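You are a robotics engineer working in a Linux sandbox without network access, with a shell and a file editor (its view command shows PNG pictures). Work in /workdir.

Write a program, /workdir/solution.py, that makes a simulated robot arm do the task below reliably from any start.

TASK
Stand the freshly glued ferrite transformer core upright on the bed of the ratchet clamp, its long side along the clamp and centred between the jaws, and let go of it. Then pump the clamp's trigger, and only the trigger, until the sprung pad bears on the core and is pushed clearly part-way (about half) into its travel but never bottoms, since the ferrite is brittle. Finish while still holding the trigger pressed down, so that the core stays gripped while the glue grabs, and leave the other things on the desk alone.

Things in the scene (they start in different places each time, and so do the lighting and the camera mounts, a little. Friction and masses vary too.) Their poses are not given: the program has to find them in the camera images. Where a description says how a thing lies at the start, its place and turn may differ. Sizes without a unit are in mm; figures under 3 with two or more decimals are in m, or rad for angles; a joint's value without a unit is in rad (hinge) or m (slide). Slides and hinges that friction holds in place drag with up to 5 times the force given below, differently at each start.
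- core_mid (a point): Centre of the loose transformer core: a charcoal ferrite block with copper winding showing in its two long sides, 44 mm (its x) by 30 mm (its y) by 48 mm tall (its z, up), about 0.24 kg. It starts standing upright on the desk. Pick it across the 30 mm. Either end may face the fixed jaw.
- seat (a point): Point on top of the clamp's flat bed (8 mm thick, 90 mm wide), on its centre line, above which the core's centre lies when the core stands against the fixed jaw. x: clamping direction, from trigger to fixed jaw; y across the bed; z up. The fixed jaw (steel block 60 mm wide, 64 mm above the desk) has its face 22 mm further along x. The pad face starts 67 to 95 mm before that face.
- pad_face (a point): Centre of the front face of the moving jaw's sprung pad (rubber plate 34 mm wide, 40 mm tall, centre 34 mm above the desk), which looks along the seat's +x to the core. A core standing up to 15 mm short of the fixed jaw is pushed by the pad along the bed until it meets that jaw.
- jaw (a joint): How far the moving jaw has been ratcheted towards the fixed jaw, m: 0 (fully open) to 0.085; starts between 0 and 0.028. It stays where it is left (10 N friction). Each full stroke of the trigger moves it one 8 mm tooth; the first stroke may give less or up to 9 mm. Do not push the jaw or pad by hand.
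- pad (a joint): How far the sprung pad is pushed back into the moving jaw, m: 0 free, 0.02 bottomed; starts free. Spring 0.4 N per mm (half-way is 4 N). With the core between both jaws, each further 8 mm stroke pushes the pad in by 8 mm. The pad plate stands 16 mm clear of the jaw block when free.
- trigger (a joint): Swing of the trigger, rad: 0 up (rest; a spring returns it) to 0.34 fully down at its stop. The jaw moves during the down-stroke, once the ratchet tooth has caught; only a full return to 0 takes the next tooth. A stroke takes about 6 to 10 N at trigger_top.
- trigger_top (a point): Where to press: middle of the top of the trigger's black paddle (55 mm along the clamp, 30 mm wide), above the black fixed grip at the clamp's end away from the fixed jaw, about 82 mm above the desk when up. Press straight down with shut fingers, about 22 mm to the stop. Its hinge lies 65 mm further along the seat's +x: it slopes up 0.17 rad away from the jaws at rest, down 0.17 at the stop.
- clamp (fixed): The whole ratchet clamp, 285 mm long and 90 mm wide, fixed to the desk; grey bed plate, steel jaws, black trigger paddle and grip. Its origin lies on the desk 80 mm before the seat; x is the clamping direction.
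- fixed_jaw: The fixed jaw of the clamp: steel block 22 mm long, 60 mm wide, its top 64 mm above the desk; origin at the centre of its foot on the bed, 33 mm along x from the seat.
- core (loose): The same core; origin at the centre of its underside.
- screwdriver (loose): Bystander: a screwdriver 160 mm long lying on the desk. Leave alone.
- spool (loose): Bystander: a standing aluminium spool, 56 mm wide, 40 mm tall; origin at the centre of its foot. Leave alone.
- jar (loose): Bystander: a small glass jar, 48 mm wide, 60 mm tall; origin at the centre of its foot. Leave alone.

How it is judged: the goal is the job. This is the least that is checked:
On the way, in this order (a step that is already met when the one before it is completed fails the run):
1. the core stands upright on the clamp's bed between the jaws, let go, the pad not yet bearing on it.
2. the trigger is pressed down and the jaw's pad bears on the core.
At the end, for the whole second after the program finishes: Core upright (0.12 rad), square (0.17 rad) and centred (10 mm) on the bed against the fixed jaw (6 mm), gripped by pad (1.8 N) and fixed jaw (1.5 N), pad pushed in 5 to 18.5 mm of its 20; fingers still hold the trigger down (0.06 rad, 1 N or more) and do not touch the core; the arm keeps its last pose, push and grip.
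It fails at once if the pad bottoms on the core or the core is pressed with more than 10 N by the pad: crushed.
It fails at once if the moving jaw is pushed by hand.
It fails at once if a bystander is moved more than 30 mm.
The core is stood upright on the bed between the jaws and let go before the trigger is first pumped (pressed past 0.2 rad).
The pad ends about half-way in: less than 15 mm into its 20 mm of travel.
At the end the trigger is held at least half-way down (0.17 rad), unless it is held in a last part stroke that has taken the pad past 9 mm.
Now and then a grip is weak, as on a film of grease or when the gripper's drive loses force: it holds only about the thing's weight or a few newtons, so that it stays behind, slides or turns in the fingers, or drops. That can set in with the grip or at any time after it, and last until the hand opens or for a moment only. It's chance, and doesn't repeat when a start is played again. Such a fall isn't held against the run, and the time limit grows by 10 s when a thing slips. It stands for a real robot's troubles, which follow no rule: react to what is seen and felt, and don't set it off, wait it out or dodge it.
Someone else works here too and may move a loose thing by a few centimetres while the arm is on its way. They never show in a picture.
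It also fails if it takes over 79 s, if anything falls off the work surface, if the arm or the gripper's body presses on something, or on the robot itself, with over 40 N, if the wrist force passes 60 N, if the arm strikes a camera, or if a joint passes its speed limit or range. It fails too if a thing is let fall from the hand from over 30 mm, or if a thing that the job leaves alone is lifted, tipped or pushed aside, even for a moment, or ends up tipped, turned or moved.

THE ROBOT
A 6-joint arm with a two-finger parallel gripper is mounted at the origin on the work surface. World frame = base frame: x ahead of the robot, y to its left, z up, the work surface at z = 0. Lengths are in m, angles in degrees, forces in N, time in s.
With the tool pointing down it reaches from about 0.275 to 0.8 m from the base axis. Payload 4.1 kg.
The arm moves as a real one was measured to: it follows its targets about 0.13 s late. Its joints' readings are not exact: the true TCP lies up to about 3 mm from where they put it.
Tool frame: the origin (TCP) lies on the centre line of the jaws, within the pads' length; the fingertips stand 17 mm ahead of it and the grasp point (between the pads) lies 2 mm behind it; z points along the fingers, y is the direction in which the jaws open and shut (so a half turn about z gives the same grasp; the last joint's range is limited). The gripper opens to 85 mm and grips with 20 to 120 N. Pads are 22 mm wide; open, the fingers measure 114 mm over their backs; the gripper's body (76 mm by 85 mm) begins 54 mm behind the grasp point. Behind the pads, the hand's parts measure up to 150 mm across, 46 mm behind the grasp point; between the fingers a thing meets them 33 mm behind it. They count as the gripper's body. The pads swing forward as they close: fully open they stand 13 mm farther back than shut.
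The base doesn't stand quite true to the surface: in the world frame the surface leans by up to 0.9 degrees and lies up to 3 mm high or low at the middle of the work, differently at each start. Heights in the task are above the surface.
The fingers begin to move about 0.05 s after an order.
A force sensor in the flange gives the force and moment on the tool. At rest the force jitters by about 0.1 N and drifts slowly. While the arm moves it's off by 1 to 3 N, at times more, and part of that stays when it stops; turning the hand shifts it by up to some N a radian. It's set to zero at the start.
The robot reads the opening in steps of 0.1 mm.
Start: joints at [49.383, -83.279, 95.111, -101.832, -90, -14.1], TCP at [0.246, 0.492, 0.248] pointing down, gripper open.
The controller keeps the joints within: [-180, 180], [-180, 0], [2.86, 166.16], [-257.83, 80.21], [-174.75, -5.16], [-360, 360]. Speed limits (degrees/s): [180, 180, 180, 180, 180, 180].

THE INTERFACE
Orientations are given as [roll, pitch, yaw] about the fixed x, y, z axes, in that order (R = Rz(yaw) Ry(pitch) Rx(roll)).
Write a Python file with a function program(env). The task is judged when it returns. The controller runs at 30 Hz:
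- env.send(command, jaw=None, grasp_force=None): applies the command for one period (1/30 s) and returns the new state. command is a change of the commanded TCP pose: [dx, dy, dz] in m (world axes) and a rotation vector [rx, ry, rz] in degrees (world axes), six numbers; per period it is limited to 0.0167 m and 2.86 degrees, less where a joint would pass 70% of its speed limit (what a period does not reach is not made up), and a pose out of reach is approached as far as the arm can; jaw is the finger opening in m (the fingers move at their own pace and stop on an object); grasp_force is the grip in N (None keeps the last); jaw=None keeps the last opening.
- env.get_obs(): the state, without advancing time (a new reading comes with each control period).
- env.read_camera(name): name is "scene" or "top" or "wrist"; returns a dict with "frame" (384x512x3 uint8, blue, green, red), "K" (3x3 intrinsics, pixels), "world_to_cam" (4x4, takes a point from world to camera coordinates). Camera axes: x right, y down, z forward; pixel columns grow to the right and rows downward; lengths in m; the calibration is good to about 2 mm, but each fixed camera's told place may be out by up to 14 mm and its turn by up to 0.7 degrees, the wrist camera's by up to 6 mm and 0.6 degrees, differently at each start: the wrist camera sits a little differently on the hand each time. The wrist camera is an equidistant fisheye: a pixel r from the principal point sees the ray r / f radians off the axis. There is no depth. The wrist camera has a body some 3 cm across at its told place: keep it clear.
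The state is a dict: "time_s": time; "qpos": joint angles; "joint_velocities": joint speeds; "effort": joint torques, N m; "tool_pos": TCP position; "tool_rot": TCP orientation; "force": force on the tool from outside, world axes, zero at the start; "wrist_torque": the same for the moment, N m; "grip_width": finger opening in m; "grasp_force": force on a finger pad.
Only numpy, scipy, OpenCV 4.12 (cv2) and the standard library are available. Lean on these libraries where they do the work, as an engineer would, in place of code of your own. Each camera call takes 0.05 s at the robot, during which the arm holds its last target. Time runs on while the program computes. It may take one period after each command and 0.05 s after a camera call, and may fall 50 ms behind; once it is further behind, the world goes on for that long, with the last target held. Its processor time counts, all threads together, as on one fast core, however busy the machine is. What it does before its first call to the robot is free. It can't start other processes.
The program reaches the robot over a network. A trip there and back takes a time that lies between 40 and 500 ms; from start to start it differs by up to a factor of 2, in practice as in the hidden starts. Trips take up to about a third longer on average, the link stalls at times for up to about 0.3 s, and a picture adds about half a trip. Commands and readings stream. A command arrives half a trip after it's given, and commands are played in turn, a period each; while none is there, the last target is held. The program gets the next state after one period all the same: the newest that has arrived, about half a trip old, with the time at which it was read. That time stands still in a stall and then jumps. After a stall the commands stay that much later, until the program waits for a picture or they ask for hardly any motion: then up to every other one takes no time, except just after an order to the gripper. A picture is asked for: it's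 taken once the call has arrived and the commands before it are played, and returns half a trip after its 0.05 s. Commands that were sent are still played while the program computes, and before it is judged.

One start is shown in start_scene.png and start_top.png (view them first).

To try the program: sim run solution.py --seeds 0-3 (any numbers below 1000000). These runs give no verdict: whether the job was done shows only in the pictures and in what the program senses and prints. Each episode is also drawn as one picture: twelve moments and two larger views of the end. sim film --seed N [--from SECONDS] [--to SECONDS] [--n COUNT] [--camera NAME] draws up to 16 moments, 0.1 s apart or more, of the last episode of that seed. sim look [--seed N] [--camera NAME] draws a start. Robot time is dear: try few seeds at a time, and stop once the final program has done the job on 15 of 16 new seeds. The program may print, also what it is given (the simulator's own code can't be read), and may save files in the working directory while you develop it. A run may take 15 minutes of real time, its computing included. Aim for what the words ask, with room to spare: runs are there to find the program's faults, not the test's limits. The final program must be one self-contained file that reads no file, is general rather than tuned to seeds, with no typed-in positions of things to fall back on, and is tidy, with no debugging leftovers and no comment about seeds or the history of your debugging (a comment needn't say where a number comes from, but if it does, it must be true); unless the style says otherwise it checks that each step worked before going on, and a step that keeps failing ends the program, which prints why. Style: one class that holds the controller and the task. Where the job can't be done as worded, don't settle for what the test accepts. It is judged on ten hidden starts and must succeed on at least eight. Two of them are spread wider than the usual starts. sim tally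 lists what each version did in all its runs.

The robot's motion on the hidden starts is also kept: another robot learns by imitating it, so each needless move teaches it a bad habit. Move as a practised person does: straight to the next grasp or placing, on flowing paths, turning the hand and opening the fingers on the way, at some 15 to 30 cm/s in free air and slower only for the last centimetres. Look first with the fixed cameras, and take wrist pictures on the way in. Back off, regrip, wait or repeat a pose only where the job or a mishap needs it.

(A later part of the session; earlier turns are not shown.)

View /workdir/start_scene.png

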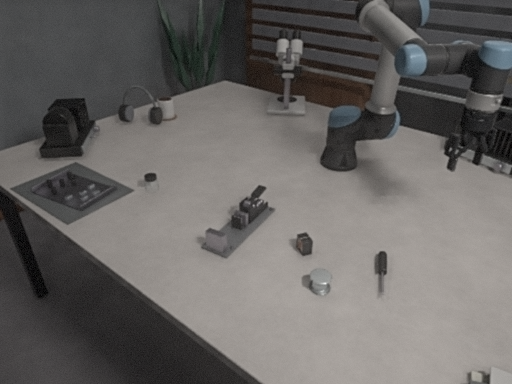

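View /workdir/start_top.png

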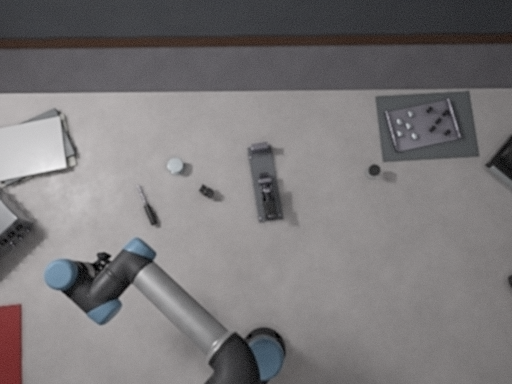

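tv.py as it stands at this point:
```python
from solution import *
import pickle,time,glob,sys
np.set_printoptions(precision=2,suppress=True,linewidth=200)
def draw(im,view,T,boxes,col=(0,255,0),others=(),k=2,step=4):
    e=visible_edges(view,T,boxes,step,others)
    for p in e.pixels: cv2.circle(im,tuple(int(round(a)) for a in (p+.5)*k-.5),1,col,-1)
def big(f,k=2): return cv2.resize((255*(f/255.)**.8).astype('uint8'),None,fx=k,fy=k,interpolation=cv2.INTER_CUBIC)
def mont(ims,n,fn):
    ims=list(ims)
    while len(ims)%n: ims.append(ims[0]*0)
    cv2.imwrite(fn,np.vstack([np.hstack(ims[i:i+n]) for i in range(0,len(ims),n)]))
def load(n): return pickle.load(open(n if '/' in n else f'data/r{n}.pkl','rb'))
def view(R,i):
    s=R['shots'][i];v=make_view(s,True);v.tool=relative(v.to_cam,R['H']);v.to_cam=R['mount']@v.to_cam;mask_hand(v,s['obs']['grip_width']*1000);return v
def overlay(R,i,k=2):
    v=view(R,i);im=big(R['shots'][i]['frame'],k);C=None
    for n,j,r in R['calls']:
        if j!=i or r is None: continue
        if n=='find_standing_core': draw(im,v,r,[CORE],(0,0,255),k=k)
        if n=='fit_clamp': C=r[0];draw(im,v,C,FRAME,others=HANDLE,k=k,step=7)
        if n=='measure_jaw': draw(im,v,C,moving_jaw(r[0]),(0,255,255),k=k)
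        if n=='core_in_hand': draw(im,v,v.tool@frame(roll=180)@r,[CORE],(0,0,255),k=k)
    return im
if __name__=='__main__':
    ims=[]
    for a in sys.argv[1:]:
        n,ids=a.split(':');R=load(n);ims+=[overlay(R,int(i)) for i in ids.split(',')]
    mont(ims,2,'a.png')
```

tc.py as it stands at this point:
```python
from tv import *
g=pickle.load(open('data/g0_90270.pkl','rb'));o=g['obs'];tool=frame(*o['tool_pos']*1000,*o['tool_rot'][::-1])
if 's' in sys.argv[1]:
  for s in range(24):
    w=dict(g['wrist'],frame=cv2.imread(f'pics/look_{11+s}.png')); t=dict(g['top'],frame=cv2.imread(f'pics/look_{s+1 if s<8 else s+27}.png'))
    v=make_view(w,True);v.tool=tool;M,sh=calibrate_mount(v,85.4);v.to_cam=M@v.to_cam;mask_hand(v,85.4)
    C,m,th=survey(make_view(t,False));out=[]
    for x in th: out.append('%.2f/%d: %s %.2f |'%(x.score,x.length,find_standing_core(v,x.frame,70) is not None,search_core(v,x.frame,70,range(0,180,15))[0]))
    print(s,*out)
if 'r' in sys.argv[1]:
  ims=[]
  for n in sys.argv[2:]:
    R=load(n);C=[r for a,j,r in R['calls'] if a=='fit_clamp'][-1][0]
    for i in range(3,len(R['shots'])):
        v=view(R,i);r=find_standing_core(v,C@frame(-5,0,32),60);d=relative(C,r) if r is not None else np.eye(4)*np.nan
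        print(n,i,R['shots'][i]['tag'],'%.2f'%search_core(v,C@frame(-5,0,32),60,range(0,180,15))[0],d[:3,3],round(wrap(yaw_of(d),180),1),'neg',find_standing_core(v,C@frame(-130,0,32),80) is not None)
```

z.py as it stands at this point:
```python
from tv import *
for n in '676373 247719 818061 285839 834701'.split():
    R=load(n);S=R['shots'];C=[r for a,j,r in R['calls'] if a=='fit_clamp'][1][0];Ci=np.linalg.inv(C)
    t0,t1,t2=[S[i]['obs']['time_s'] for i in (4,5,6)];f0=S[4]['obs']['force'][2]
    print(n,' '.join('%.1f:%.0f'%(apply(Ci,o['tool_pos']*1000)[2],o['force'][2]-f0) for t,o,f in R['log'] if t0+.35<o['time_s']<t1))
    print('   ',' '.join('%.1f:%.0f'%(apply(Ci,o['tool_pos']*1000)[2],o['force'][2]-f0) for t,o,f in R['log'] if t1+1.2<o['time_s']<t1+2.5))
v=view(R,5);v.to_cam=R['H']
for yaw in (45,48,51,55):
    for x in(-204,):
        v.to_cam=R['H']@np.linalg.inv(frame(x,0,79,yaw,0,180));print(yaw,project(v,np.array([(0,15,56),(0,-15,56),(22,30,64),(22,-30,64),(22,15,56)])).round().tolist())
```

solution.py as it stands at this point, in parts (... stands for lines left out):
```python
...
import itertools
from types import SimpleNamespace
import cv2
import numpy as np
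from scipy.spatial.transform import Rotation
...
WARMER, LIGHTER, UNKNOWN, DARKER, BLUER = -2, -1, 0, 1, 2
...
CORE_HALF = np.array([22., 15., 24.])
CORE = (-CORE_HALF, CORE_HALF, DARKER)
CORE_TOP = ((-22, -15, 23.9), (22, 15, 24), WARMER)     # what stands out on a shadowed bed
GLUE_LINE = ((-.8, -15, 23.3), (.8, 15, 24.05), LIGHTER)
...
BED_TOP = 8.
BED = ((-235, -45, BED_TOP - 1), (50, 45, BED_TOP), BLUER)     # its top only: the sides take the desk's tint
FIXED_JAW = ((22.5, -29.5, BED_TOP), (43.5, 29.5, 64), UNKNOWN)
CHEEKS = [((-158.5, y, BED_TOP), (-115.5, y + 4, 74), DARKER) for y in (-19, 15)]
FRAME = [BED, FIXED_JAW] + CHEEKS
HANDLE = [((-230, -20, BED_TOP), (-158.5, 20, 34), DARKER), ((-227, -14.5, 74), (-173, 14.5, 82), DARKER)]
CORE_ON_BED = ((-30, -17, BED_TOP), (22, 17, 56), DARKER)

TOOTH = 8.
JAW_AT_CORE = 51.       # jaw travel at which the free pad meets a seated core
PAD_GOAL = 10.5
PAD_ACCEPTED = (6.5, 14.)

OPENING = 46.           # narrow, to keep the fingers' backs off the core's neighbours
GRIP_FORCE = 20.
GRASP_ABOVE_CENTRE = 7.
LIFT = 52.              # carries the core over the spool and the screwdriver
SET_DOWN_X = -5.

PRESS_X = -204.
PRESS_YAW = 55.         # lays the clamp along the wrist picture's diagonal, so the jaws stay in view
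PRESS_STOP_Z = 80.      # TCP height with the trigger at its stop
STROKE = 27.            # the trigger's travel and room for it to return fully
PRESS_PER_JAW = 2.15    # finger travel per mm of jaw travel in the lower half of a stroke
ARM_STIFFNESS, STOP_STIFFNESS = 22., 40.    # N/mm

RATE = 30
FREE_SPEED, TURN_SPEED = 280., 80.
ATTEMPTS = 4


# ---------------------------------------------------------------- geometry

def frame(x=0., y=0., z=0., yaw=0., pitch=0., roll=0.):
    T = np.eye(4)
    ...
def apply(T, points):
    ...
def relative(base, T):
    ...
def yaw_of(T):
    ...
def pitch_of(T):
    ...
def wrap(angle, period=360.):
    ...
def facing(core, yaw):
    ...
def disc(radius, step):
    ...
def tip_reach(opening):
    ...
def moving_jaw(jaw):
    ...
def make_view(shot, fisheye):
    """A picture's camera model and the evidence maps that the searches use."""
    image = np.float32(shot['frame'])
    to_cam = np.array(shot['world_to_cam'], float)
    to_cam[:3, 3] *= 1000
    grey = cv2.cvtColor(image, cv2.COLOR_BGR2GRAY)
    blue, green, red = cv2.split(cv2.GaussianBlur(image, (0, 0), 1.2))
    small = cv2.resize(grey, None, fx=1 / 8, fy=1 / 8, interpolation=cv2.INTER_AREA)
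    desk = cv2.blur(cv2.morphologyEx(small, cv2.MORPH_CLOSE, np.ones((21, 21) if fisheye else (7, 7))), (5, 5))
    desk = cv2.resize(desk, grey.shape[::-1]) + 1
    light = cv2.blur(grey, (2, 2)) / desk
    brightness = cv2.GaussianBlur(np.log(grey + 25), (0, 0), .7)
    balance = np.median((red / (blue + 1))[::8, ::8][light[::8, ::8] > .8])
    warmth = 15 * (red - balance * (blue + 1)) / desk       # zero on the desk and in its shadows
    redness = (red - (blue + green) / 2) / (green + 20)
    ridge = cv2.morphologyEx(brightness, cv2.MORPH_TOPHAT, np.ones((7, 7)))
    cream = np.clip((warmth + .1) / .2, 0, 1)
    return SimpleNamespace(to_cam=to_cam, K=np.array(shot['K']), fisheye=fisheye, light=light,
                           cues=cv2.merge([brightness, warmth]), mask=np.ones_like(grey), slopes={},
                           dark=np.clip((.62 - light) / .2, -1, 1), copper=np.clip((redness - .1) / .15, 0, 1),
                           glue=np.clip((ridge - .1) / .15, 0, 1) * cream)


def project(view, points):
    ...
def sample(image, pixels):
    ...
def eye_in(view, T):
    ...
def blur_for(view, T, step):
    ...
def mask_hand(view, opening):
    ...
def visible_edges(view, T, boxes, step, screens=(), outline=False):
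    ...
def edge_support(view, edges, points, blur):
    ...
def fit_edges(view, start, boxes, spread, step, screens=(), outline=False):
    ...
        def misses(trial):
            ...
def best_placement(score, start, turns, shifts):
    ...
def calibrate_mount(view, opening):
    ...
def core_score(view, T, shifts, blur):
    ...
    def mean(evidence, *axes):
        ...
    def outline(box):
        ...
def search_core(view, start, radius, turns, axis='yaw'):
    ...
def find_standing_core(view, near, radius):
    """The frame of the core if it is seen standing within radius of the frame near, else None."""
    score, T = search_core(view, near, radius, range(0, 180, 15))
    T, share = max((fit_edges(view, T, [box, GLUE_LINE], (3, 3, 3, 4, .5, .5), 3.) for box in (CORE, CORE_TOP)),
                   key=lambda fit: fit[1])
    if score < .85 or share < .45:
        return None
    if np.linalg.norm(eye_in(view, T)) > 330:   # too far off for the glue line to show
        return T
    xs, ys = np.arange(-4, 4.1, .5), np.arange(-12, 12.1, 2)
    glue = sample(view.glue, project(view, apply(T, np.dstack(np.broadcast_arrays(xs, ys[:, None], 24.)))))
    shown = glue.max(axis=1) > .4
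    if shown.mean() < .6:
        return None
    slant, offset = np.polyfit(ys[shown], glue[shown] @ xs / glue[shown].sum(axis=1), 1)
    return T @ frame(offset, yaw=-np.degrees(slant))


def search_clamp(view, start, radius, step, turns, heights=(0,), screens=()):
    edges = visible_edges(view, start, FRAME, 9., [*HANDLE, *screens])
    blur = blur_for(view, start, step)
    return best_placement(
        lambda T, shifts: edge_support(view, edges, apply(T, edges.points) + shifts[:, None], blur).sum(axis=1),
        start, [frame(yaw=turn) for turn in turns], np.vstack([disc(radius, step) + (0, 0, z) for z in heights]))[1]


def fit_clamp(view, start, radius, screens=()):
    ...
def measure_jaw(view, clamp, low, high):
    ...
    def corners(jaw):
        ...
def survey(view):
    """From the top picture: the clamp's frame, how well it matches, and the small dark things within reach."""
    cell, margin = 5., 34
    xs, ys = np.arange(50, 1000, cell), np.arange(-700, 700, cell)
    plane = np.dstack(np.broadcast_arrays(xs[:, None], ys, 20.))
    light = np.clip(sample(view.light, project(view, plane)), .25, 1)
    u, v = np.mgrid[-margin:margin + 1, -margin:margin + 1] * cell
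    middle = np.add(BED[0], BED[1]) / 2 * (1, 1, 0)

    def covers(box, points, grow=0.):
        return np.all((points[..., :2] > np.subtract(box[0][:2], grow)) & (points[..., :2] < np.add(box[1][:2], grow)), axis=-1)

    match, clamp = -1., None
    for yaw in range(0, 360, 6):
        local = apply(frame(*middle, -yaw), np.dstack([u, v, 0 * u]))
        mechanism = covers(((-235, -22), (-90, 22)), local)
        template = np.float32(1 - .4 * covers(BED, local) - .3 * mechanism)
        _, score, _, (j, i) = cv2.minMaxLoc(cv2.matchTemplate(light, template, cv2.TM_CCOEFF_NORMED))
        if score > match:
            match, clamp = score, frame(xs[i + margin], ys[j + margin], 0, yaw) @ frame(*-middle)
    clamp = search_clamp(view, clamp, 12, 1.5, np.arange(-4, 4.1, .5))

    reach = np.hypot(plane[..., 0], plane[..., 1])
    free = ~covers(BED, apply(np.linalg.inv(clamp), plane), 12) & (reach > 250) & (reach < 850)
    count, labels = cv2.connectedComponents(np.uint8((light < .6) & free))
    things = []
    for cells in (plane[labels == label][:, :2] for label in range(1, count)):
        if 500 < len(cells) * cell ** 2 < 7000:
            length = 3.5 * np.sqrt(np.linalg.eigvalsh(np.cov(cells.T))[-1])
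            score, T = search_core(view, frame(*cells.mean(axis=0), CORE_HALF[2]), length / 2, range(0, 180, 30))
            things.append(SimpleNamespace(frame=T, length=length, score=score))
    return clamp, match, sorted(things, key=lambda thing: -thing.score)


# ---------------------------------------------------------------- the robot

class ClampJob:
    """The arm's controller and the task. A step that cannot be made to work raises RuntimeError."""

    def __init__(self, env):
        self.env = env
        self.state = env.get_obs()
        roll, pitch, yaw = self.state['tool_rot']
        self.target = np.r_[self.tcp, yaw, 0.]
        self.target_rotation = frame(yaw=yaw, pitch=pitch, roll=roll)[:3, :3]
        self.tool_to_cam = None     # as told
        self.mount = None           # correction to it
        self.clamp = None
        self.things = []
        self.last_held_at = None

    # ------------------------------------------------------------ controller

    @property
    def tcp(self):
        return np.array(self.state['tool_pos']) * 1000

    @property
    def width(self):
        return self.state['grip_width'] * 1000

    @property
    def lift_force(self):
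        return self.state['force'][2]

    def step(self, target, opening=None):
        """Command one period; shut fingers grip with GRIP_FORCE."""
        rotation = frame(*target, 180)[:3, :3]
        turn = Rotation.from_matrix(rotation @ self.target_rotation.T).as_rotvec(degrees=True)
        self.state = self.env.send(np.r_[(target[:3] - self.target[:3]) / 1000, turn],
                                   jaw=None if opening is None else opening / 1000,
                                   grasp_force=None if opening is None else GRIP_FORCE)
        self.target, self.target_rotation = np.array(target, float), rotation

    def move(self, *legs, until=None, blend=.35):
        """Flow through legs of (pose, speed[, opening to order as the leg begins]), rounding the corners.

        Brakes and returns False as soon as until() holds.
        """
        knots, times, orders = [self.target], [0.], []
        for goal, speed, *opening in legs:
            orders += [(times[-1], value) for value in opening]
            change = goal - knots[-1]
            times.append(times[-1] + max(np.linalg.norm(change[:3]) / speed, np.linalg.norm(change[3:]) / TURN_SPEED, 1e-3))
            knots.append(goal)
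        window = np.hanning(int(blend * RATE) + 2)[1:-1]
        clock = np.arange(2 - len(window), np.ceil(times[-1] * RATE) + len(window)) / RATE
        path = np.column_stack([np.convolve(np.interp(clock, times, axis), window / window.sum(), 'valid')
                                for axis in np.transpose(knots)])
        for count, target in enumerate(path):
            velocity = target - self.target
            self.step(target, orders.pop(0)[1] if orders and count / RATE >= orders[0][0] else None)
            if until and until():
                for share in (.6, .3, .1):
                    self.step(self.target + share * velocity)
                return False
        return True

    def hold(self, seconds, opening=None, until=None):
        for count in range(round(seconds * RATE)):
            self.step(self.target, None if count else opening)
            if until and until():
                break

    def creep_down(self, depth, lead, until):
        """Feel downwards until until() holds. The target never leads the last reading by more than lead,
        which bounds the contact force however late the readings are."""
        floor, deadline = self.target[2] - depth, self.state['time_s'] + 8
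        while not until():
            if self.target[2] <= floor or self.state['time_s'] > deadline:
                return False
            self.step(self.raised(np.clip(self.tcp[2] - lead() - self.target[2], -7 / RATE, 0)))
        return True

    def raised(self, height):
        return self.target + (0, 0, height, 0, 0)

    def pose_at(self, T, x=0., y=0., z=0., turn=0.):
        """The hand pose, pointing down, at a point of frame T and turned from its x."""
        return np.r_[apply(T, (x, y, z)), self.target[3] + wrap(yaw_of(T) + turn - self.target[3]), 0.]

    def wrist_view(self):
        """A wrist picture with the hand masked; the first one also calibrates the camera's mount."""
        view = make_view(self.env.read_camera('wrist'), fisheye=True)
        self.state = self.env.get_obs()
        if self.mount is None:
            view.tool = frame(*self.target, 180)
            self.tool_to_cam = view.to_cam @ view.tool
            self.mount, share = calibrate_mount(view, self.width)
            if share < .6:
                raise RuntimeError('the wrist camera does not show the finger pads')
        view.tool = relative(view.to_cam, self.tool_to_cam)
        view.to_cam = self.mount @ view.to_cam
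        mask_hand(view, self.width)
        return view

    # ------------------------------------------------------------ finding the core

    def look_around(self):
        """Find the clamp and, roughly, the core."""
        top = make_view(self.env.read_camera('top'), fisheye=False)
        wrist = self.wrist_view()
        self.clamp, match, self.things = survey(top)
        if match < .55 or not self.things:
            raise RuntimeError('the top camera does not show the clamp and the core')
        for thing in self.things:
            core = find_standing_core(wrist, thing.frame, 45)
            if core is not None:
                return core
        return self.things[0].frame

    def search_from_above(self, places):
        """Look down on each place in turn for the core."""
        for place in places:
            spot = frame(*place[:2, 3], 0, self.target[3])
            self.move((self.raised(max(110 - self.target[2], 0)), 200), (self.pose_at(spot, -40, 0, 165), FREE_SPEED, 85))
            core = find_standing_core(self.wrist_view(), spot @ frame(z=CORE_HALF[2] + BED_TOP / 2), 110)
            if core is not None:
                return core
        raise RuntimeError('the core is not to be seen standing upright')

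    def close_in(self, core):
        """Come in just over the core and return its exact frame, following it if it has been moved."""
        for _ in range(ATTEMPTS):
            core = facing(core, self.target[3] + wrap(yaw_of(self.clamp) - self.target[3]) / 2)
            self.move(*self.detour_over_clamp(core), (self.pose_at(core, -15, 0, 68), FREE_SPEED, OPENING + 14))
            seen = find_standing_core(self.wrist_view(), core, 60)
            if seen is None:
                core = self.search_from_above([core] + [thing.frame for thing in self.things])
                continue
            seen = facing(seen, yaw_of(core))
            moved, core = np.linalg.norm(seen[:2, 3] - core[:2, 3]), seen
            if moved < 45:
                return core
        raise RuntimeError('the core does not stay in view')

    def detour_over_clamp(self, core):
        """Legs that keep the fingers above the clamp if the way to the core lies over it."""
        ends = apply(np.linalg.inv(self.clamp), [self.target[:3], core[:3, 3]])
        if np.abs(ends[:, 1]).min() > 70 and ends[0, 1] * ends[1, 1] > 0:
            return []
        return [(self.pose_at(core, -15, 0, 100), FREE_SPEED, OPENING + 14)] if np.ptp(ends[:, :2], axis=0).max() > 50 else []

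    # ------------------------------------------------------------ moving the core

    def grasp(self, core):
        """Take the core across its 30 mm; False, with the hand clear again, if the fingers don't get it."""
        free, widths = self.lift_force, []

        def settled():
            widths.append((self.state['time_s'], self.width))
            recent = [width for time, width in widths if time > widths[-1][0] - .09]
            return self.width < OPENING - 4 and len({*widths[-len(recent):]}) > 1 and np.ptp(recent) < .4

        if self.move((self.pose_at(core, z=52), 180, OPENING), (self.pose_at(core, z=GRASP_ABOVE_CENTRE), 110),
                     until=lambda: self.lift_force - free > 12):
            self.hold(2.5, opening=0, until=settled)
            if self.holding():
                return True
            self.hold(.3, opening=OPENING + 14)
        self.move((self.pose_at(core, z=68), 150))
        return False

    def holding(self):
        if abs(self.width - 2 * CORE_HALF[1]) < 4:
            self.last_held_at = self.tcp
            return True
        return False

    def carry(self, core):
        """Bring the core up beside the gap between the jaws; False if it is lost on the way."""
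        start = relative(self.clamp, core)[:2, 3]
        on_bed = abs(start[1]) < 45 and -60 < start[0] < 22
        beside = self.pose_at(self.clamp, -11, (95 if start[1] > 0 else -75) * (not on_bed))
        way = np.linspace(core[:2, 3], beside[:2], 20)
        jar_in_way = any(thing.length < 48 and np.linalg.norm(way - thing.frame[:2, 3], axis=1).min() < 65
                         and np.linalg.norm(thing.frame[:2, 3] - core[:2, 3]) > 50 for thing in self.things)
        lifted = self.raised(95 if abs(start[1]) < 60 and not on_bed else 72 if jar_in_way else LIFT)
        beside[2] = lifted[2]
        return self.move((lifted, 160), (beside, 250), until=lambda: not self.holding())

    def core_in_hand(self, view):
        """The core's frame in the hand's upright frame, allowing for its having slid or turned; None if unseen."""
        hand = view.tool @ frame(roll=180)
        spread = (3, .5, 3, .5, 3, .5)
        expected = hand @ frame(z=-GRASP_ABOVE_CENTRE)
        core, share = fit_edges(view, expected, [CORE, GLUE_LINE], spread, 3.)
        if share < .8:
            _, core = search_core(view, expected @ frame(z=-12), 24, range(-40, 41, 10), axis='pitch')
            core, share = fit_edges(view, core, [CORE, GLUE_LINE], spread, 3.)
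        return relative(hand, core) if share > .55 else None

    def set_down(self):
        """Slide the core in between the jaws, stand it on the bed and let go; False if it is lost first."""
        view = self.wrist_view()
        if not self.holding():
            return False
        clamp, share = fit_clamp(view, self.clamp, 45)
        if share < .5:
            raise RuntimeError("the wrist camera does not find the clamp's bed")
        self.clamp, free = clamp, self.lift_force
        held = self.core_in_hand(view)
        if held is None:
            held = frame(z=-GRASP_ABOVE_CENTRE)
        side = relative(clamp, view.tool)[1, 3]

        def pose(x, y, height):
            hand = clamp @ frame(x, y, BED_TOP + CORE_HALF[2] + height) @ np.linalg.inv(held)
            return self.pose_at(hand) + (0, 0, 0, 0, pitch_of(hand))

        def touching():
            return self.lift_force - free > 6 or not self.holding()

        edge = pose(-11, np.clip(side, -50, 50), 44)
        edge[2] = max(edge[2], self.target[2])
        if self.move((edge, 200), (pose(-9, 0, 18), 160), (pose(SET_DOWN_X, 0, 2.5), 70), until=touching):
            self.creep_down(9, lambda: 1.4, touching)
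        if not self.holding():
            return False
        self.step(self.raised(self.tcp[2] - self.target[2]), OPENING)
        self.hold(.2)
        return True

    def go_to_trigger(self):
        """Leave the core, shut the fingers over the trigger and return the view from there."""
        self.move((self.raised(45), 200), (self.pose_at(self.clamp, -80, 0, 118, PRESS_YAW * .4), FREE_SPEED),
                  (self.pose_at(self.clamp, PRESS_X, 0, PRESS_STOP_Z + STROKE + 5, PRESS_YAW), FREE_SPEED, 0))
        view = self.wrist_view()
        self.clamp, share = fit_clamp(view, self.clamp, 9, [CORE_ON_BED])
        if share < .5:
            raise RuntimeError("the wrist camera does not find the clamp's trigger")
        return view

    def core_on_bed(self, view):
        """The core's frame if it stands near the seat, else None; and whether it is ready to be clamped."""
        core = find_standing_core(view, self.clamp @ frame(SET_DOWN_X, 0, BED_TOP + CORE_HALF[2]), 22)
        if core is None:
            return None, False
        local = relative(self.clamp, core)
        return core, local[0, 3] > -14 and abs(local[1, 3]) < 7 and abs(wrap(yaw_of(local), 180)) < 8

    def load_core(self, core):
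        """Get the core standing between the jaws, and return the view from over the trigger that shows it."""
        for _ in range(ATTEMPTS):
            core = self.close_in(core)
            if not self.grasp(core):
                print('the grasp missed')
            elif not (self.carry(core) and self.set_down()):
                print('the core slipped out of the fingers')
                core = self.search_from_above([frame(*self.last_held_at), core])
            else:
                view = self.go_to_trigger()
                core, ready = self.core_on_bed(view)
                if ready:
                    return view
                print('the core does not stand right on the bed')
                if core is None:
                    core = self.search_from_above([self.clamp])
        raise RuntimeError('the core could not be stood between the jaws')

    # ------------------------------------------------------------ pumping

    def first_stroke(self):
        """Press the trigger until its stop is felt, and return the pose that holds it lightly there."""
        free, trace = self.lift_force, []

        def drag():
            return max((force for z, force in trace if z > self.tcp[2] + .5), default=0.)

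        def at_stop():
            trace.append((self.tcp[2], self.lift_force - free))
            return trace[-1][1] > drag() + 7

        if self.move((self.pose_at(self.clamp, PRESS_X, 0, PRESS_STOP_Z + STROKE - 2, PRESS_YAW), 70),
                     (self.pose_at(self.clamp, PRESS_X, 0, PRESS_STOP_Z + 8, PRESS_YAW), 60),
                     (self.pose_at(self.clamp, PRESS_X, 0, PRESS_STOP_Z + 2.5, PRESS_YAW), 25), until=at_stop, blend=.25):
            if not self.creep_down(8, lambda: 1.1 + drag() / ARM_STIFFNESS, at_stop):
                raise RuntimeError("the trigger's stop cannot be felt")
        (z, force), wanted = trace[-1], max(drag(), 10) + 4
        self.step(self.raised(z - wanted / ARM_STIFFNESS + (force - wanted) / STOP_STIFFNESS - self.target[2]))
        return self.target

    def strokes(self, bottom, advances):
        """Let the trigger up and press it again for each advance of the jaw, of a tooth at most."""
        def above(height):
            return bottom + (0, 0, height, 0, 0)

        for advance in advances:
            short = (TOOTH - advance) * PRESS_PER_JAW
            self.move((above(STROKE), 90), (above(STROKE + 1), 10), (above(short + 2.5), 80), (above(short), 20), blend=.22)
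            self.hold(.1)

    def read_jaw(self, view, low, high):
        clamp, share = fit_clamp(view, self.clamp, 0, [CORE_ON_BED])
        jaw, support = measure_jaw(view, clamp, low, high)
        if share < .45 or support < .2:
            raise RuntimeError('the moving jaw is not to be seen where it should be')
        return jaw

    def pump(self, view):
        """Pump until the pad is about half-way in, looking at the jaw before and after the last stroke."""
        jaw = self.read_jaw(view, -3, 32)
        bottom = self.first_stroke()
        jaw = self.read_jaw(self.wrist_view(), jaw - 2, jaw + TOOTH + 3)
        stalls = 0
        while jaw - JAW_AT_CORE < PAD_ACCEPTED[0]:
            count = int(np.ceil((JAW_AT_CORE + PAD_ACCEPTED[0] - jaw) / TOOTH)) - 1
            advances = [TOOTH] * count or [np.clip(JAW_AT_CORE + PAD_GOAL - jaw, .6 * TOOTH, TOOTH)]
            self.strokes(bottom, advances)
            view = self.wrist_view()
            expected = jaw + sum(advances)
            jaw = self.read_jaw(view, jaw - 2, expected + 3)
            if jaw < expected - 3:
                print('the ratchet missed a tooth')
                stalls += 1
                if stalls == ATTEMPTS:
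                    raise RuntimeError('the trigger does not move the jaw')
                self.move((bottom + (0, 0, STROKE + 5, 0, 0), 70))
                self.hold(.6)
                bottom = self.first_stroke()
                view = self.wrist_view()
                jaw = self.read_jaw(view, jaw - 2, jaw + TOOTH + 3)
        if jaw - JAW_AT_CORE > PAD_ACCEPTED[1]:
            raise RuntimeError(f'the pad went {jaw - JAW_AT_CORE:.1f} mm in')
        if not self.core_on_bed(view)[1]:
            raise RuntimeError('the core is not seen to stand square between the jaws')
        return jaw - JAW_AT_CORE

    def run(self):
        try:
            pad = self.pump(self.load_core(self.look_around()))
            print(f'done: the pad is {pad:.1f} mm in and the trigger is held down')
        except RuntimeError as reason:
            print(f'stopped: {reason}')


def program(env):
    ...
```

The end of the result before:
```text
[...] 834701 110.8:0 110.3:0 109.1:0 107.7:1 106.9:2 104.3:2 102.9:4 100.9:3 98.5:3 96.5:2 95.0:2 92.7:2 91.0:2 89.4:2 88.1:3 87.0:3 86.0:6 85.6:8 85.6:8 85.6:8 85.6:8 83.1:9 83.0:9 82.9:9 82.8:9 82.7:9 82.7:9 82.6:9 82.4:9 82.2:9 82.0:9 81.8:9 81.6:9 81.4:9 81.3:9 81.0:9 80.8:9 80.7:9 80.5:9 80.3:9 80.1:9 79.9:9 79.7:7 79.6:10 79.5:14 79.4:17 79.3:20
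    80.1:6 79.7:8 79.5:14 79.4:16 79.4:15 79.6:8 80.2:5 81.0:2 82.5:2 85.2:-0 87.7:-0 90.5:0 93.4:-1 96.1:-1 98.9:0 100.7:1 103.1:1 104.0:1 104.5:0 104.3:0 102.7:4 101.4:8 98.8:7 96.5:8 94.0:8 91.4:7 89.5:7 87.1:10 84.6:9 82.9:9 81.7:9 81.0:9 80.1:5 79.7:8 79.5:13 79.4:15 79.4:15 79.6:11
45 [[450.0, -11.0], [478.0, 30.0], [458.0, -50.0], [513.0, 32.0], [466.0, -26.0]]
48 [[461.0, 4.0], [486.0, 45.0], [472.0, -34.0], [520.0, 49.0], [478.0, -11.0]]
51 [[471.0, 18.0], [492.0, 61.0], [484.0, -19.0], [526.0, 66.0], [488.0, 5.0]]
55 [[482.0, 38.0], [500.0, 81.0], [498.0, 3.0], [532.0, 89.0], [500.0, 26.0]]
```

```bash
cd /workdir; python3 - <<'E'
s=open('solution.py').read()
def rep(a,b):
    global s
    assert s.count(a)==1,(s.count(a),a); s=s.replace(a,b)
def between(a,b,new):
    global s
    i=s.index(a);j=s.index(b,i);s=s[:i]+new+s[j:]
rep("OPENING = 46.           # narrow, to keep the fingers' backs off the core's neighbours","OPENING = 42.           # narrow, to keep the fingers' backs off the core's neighbours\nLOOK_OPENING = 60.")
s=s.replace("OPENING + 14","LOOK_OPENING")
rep("PRESS_YAW = 55. ","PRESS_YAW = 53. ")
rep("PRESS_STOP_Z = 80.      #","PRESS_STOP_Z = 79.5     #")
rep("STROKE = 27. ","STROKE = 30. ")
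rep("ARM_STIFFNESS, STOP","STROKE_FORCE = 10.\nARM_STIFFNESS, STOP")
rep("FREE_SPEED, TURN_SPEED = 280., 80.","FREE_SPEED, TURN_SPEED, JOINT_SPEED = 280., 80., 100.\nREACH = (277., 798.)")
rep("""    T, share = max((fit_edges(view, T, [box, GLUE_LINE], (3, 3, 3, 4, .5, .5), 3.) for box in (CORE, CORE_TOP)),
                   key=lambda fit: fit[1])
    if score < .85 or share < .45:
        return None
""","""    if score < .8:
        return None
    for box, needed in ((CORE, .7), (CORE_TOP, .45)):
        fitted, share = fit_edges(view, T, [box, GLUE_LINE], (3, 3, 3, 4, .5, .5), 3.)
        if share > needed:
            break
    else:
        return None
    T = fitted
""")
rep("def search_clamp(",'''def core_between_jaws(view, clamp):
    """(x, y, yaw) in the clamp's frame of a core standing near the seat, told by its glue line; else None."""
    glue = cv2.GaussianBlur(view.glue, (0, 0), 1)
    ys = np.r_[-19, -17.5, np.arange(-14, 14.1, 2), 17.5, 19]
    line, on = np.column_stack([0 * ys, ys, 0 * ys]), np.abs(ys) < CORE_HALF[1]

    def score(T, shifts):
        found = sample(glue, project(view, apply(T, line) + shifts[:, None]))
        return found[:, on].mean(axis=1) - .25 * found[:, ~on].mean(axis=1)

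    T = clamp @ frame(-8, 0, BED_TOP + 2 * CORE_HALF[2])
    for radius, step, turns in ((18, 1., range(-20, 21, 4)), (1.5, .25, range(-3, 4))):
        match, T = best_placement(score, T, [frame(yaw=turn) for turn in turns], disc(radius, step) @ clamp[:3, :3].T)
    local = relative(clamp, T)
    return (*local[:2, 3], yaw_of(local)) if match > .3 else None


def search_clamp(''')
# controller
rep('''        """Command one period; shut fingers grip with GRIP_FORCE."""
''','''        """Command one period, keeping the target within reach so that none of it is lost."""
        target, radius = np.array(target, float), np.hypot(*target[:2])
        target[:2] *= np.clip(radius, *REACH) / radius
''')
rep("self.target, self.target_rotation = np.array(target, float), rotation","self.target, self.target_rotation = target, rotation")
rep("""            times.append(times[-1] + max(np.linalg.norm(change[:3]) / speed, np.linalg.norm(change[3:]) / TURN_SPEED, 1e-3))
""","""            swing = np.degrees(np.arctan2(goal[1], goal[0]) - np.arctan2(knots[-1][1], knots[-1][0]))
            times.append(times[-1] + max(np.linalg.norm(change[:3]) / speed, np.linalg.norm(change[3:]) / TURN_SPEED,
                                         abs(change[3] - swing) / JOINT_SPEED, 1e-3))
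""")
rep("self.tcp[2] - lead() - self.target[2]","self.tcp[2] - lead - self.target[2]")
between("        def pose(x, y, height):","    def go_to_trigger",'''        tilt = pitch_of(held) - np.clip(pitch_of(held), -15, 15)    # left for the core to rock out of

        def pose(x, y, height):
            z = BED_TOP + CORE_HALF @ np.abs(frame(pitch=tilt)[2, :3]) + height
            hand = clamp @ frame(x, y, z, pitch=tilt) @ np.linalg.inv(held)
            return self.pose_at(hand) + (0, 0, 0, 0, pitch_of(hand))

        def touching(force=6):
            return self.lift_force - free > force or not self.holding()

        edge = pose(-11, np.clip(side, -50, 50), 44)
        edge[2] = max(edge[2], self.target[2])
        low = pose(SET_DOWN_X, 0, 2)
        if not self.move((edge, 200), (pose(-9, 0, 18), 160), (low, 70), until=lambda: touching(10)):
            self.hold(.4)       # a jolt that passes was not the bed
            if not touching():
                self.move((low, 40), until=touching)
        self.creep_down(9, 1.4, touching)
        if not self.holding():
            return False
        self.step(self.raised(np.clip(self.tcp[2] - self.target[2], 0, 3)), OPENING)
        self.hold(.2)
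        return True

''')
rep("side = relative(clamp, view.tool)[1, 3]\n\n","side = relative(clamp, view.tool)[1, 3]\n")
rep("PRESS_STOP_Z + STROKE + 5, PRESS_YAW), FREE_SPEED, 0))","PRESS_STOP_Z + STROKE + 3, PRESS_YAW), FREE_SPEED, 0))")
between("    def core_on_bed","    # ------------------------------------------------------------ pumping",'''    def load_core(self, core):
        """Get the core standing between the jaws, and return the view from over the trigger that shows it."""
        for _ in range(ATTEMPTS):
            core = self.close_in(core)
            if not self.grasp(core):
                print('the grasp missed')
            elif not (self.carry(core) and self.set_down()):
                print('the core slipped out of the fingers')
                core = self.search_from_above([frame(*self.last_held_at), core])
            else:
                view = self.go_to_trigger()
                stands = core_between_jaws(view, self.clamp)
                if stands and stands[0] > -14 and abs(stands[1]) < 7 and abs(stands[2]) < 9:
                    return view
                print('the core does not stand right on the bed')
                core = self.search_from_above([self.clamp, (self.clamp + core) / 2, core])
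        raise RuntimeError('the core could not be stood between the jaws')

''')
between("    def first_stroke","    def strokes",'''    def first_stroke(self):
        """Press the trigger until its stop is felt, and return the pose that holds it lightly there."""
        free, trace = self.lift_force, []

        def above_stop(height):
            return self.pose_at(self.clamp, PRESS_X, 0, PRESS_STOP_Z + height, PRESS_YAW)

        def drag():
            return max([STROKE_FORCE] + [force for z, force in trace if z > self.tcp[2] + .6])

        def at_stop():
            trace.append((self.tcp[2], self.lift_force - free))
            return trace[-1][1] > drag() + 6

        if self.move((above_stop(STROKE - 4), 70), (above_stop(6), 70), (above_stop(1.8), 25), until=at_stop, blend=.25):
            if not self.creep_down(8, 1.1 + drag() / ARM_STIFFNESS, at_stop):
                raise RuntimeError("the trigger's stop cannot be felt")
        (z, force), wanted = trace[-1], drag() + 4
        self.step(self.raised(z - wanted / ARM_STIFFNESS + (force - wanted) / STOP_STIFFNESS - self.target[2]))
        return self.target

''')
between("    def read_jaw","    def run(",'''    def read_jaw(self, view, low, high):
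        self.clamp, share = fit_clamp(view, self.clamp, 0, [CORE_ON_BED])
        jaw, support = measure_jaw(view, self.clamp, low, high)
        if share < .45 or support < .2:
            raise RuntimeError('the moving jaw is not to be seen where it should be')
        return jaw

    def pump(self, view):
        """Pump until the pad is about half-way in, and return how far in it is.

        The jaw is looked at after the first stroke, whose advance is unknown, and around the last one.
        """
        jaw, bottom, misses = self.read_jaw(view, -3, 32), None, 0
        while jaw - JAW_AT_CORE < PAD_ACCEPTED[0]:
            if bottom is None:
                bottom, least, most = self.first_stroke(), -2, TOOTH + 1
            else:
                count = int(np.ceil((JAW_AT_CORE + PAD_ACCEPTED[0] - jaw) / TOOTH)) - 1
                advances = [TOOTH] * count or [np.clip(JAW_AT_CORE + PAD_GOAL - jaw, .6 * TOOTH, TOOTH)]
                self.strokes(bottom, advances)
                least, most = sum(advances) - 3, sum(advances)
            view = self.wrist_view()
            before, jaw = jaw, self.read_jaw(view, jaw - 2, jaw + most + 3)
            if jaw - before < least and jaw - JAW_AT_CORE < PAD_ACCEPTED[0]:
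                print('the ratchet missed a tooth')
                bottom, misses = None, misses + 1
                if misses == ATTEMPTS:
                    raise RuntimeError('the trigger does not move the jaw')
                self.move((self.raised(STROKE + 3), 70))
                self.hold(.6)
        stands = core_between_jaws(view, self.clamp)
        if not stands or abs(stands[0]) > 4 or abs(stands[1]) > 9 or abs(stands[2]) > 9:
            raise RuntimeError('the core is not seen to stand square against the fixed jaw')
        pad = jaw - JAW_AT_CORE - stands[0]
        if pad > PAD_ACCEPTED[1]:
            raise RuntimeError(f'the pad went {pad:.1f} mm in')
        return pad

''')
open('solution.py','w').write(s)
E
cat >> devtail.py <<'E'
_wrap(_G, 'core_between_jaws', lambda r, a: None if r is None else np.array(r))
E
cat > tb.py <<'E'
from tv import *
for n in sys.argv[1:]:
    R=load(n);out=[]
    for a,j,r in R['calls']:
        if a=='fit_clamp' and R['shots'][j]['tag'] in('pump','go_to_trigger'):
            v=view(R,j);C=fit_clamp(v,r[0],0,[CORE_ON_BED])[0];c=core_between_jaws(v,C);out.append(np.array(c) if c else None)
    print(n,*out[1:] or out)
E
export OMP_NUM_THREADS=1; python3 tb.py 844212 676373 247719 818061 285839 834701; python3 tc.py r 844212
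```

```text
844212 [-1.5  -1.75 -0.  ]
676373 [-3.75  0.    0.  ] [-4.    0.25 -1.  ] [0. 0. 1.] [0.25 0.5  0.  ]
247719 [-3.  3.  0.] [-2.75  3.5   1.  ] None [1. 4. 2.]
818061 [-1.   2.5 -0. ] [-0.75  2.25 -0.  ] [1.25 2.   1.  ] [1. 2. 1.]
285839 [-2.    1.75 -1.  ] [-1.25  1.5   0.  ] [2. 1. 0.] [1.75 1.25 0.  ]
834701 [-2.25  2.   -1.  ] [-2.    1.75  0.  ] [1.   3.25 0.  ] [ 1.    3.25 -0.  ]
844212 3 set_down 0.34 [nan nan nan] nan neg False
844212 4 go_to_trigger 0.99 [-0.88 -2.95 31.86] -0.4 neg False
844212 5 search_from_above 1.10 [-2.23 -3.21 34.57] -0.8 neg False
844212 6 close_in 1.02 [-2.16 -3.68 34.46] -0.7 neg False
844212 7 search_from_above 1.08 [-2.4  -3.26 32.7 ] -0.8 neg False
844212 8 close_in 0.97 [-2.38 -4.76 33.77] -1.1 neg False
844212 9 close_in 1.03 [-2.19 -2.69 32.35] -0.6 neg False
844212 10 search_from_above 1.03 [-2.09 -2.73 32.93] -0.4 neg False
844212 11 close_in 1.19 [-0.21 -3.67 30.72] -0.6 neg False
844212 12 search_from_above 1.01 [-1.41 -3.86 31.47] -0.3 neg False
```

```bash
cd /workdir; cat > z.py <<'E'
from tv import *
rows=[]
for n,i in (('247719',4),('247719',6),('247719',7),('285839',6),('834701',7),('844212',4)):
    R=load(n);v=view(R,i);s=R['shots'][i];cr=lambda a:cv2.resize(a[0:120,392:512],None,fx=2.8,fy=2.8,interpolation=cv2.INTER_CUBIC)
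    w=v.cues[...,1];g=lambda a:cv2.cvtColor(np.uint8(np.clip(a,0,255)),cv2.COLOR_GRAY2BGR)
    rows.append(np.vstack([cr(s['frame']),cr(g(128+w*200)),cr(g(v.glue*255))]))
cv2.imwrite('a.png',np.hstack(rows))
E
python3 z.py
```

View /workdir/a.png

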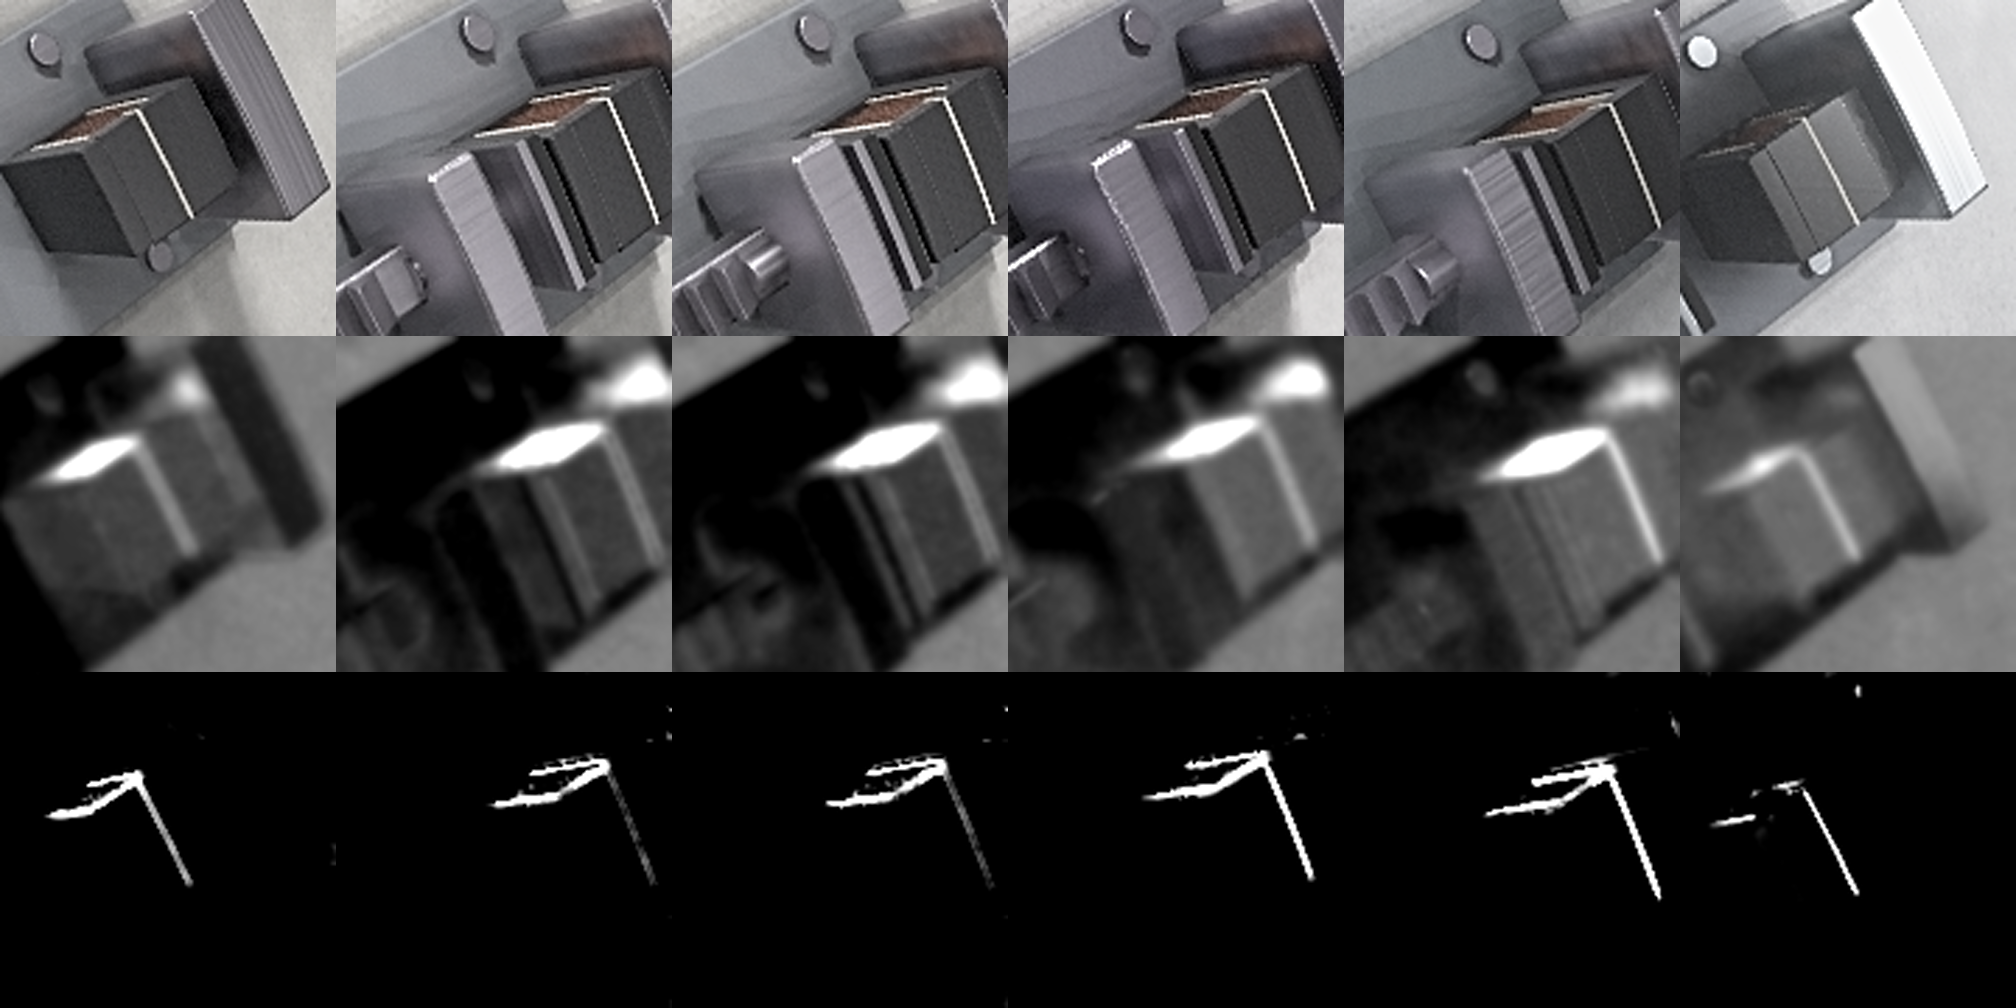

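```bash
cd /workdir; python3 - <<'E'
s=open('solution.py').read()
def rep(a,b):
    global s
    assert s.count(a)==1,(s.count(a),a); s=s.replace(a,b)
rep("""    cream = np.clip((warmth + .1) / .2, 0, 1)
""","""    cream = np.clip((warmth + .3) / .15, 0, 1) * np.clip(cv2.morphologyEx(warmth, cv2.MORPH_TOPHAT, np.ones((15, 15))) / .12, 0, 1)
""")
rep("SET_DOWN_X = -5.","SET_DOWN_X = -7.")
open('solution.py','w').write(s)
E
export OMP_NUM_THREADS=1; python3 tb.py 844212 676373 247719 818061 285839 834701; python3 tc.py sr 844212 247719 285839| cut -c1-110; python3 z.py; cat solution.py devtail.py > dev.py
```

View /workdir/a.png

```text
844212 [-1.5 -1.5 -0. ]
676373 [-3.75  0.   -1.  ] [-4.   0.5 -1. ] [0. 0. 1.] [0.25 0.5  0.  ]
247719 [-3.  2.  0.] [-2.5   1.75  1.  ] [1.25 1.75 1.  ] [ 1.25  1.75 -0.  ]
818061 [-1.  2. -0.] [-0.75  2.   -0.  ] [1.25 1.75 1.  ] [1.   1.75 1.  ]
285839 [-2.    0.75  0.  ] [-1.25  1.5  -1.  ] [ 2.    0.75 -1.  ] [ 1.75  0.75 -1.  ]
834701 [-2.25  2.   -1.  ] [-2.  3. -2.] [1.   3.25 0.  ] [ 1.    3.25 -0.  ]
0 0.99/61: True 1.29 | 0.59/77: False 0.39 | 0.44/37: False 0.65 |
1 0.68/54: True 1.67 | 0.49/90: False 0.26 | 0.48/39: False 0.00 |
2 1.25/69: True 1.85 | 0.60/81: False 0.62 | 0.49/39: False 0.39 | 0.31/44: False 0.00 |
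3 0.68/64: True 1.04 | 0.62/80: False 0.26 | 0.45/38: False 0.14 |
4 0.73/66: True 1.48 | 0.68/76: True 1.49 | 0.44/37: False 0.66 |
5 1.26/75: True 1.67 | 0.64/82: False 0.26 | 0.43/37: False 0.00 | 0.43/40: False 0.00 |
6 0.60/48: True 1.71 | 0.53/76: False 0.77 | 0.42/36: False 0.00 |
7 0.81/72: True 1.77 | 0.63/80: False 0.28 | 0.44/38: False 0.04 |
8 0.81/51: True 1.66 | 0.44/37: False 0.00 |
9 0.85/65: True 1.42 | 0.45/38: False 0.00 | 0.39/35: False 0.69 |
10 0.63/40: True 1.81 | 0.47/81: False 0.25 | 0.44/37: False 0.13 |
11 1.11/71: True 1.41 | 0.50/77: False 0.31 | 0.45/37: False 0.02 |
12 0.69/67: True 1.90 | 0.50/100: False 0.44 | 0.46/38: False 0.02 | 0.36/30: False 0.76 | 0.11/132: False 0.0
13 0.64/65: True 1.79 | 0.47/88: True 1.78 | 0.38/37: False 0.21 |
14 1.05/63: True 1.50 | 0.54/83: False 0.28 | 0.47/40: False 0.00 | 0.39/39: False 0.71 |
15 0.54/45: True 1.66 | 0.42/82: False 0.35 | 0.37/37: False 0.01 |
16 0.95/65: True 1.51 | 0.50/66: False 0.24 | 0.44/38: False 0.17 | 0.39/41: False 0.10 |
17 0.54/43: True 1.66 | 0.52/74: False 0.48 | 0.38/36: False 0.02 |
18 0.70/63: True 1.47 | 0.60/88: False 0.29 | 0.45/38: False 0.06 | 0.40/37: False 0.00 |
19 0.60/54: True 1.46 | 0.46/38: False 0.02 | 0.27/90: False 0.36 |
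20 0.69/73: True 1.75 | 0.57/77: False 0.33 | 0.35/43: False 0.14 | 0.32/33: False 0.10 |
21 0.49/53: True 1.85 | 0.46/38: False 0.01 | 0.45/81: False 0.21 |
22 0.69/45: True 1.30 | 0.48/38: False 0.09 | 0.42/115: False -0.09 | 0.29/41: False 0.38 |
23 0.85/70: True 1.58 | 0.58/81: False 0.83 | 0.50/40: False 0.00 |
844212 3 set_down 0.38 [nan nan nan] nan neg False
844212 4 go_to_trigger 0.99 [-0.88 -2.95 31.86] -0.4 neg False
844212 5 search_from_above 1.10 [-2.23 -3.21 34.57] -0.8 neg False
844212 6 close_in 1.02 [-2.16 -3.68 34.46] -0.7 neg False
844212 7 search_from_above 1.08 [-2.4  -3.26 32.7 ] -0.8 neg False
844212 8 close_in 0.97 [-2.38 -4.76 33.77] -1.1 neg False
844212 9 close_in 1.03 [-2.19 -2.69 32.35] -0.6 neg False
844212 10 search_from_above 1.08 [nan nan nan] nan neg False
844212 11 close_in 1.19 [-0.21 -3.67 30.72] -0.6 neg False
844212 12 search_from_above 1.01 [-1.41 -3.86 31.47] -0.3 neg False
247719 3 set_down 0.26 [nan nan nan] nan neg False
247719 4 go_to_trigger 1.17 [-5.47  2.29 35.29] -0.2 neg False
247719 5 pump 1.27 [-4.09  2.   33.45] 0.4 neg False
247719 6 pump 1.03 [ 0.67  1.39 32.52] 0.7 neg False
247719 7 pump 0.99 [nan nan nan] nan neg False
285839 3 set_down 0.44 [nan nan nan] nan neg False
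285839 4 go_to_trigger 1.10 [-4.16  1.82 34.99] -0.7 neg False
285839 5 pump 1.17 [-3.77  1.67 34.28] -0.3 neg False
285839 6 pump 0.94 [nan nan nan] nan neg False
285839 7 pump 0.98 [nan nan nan] nan neg False
```

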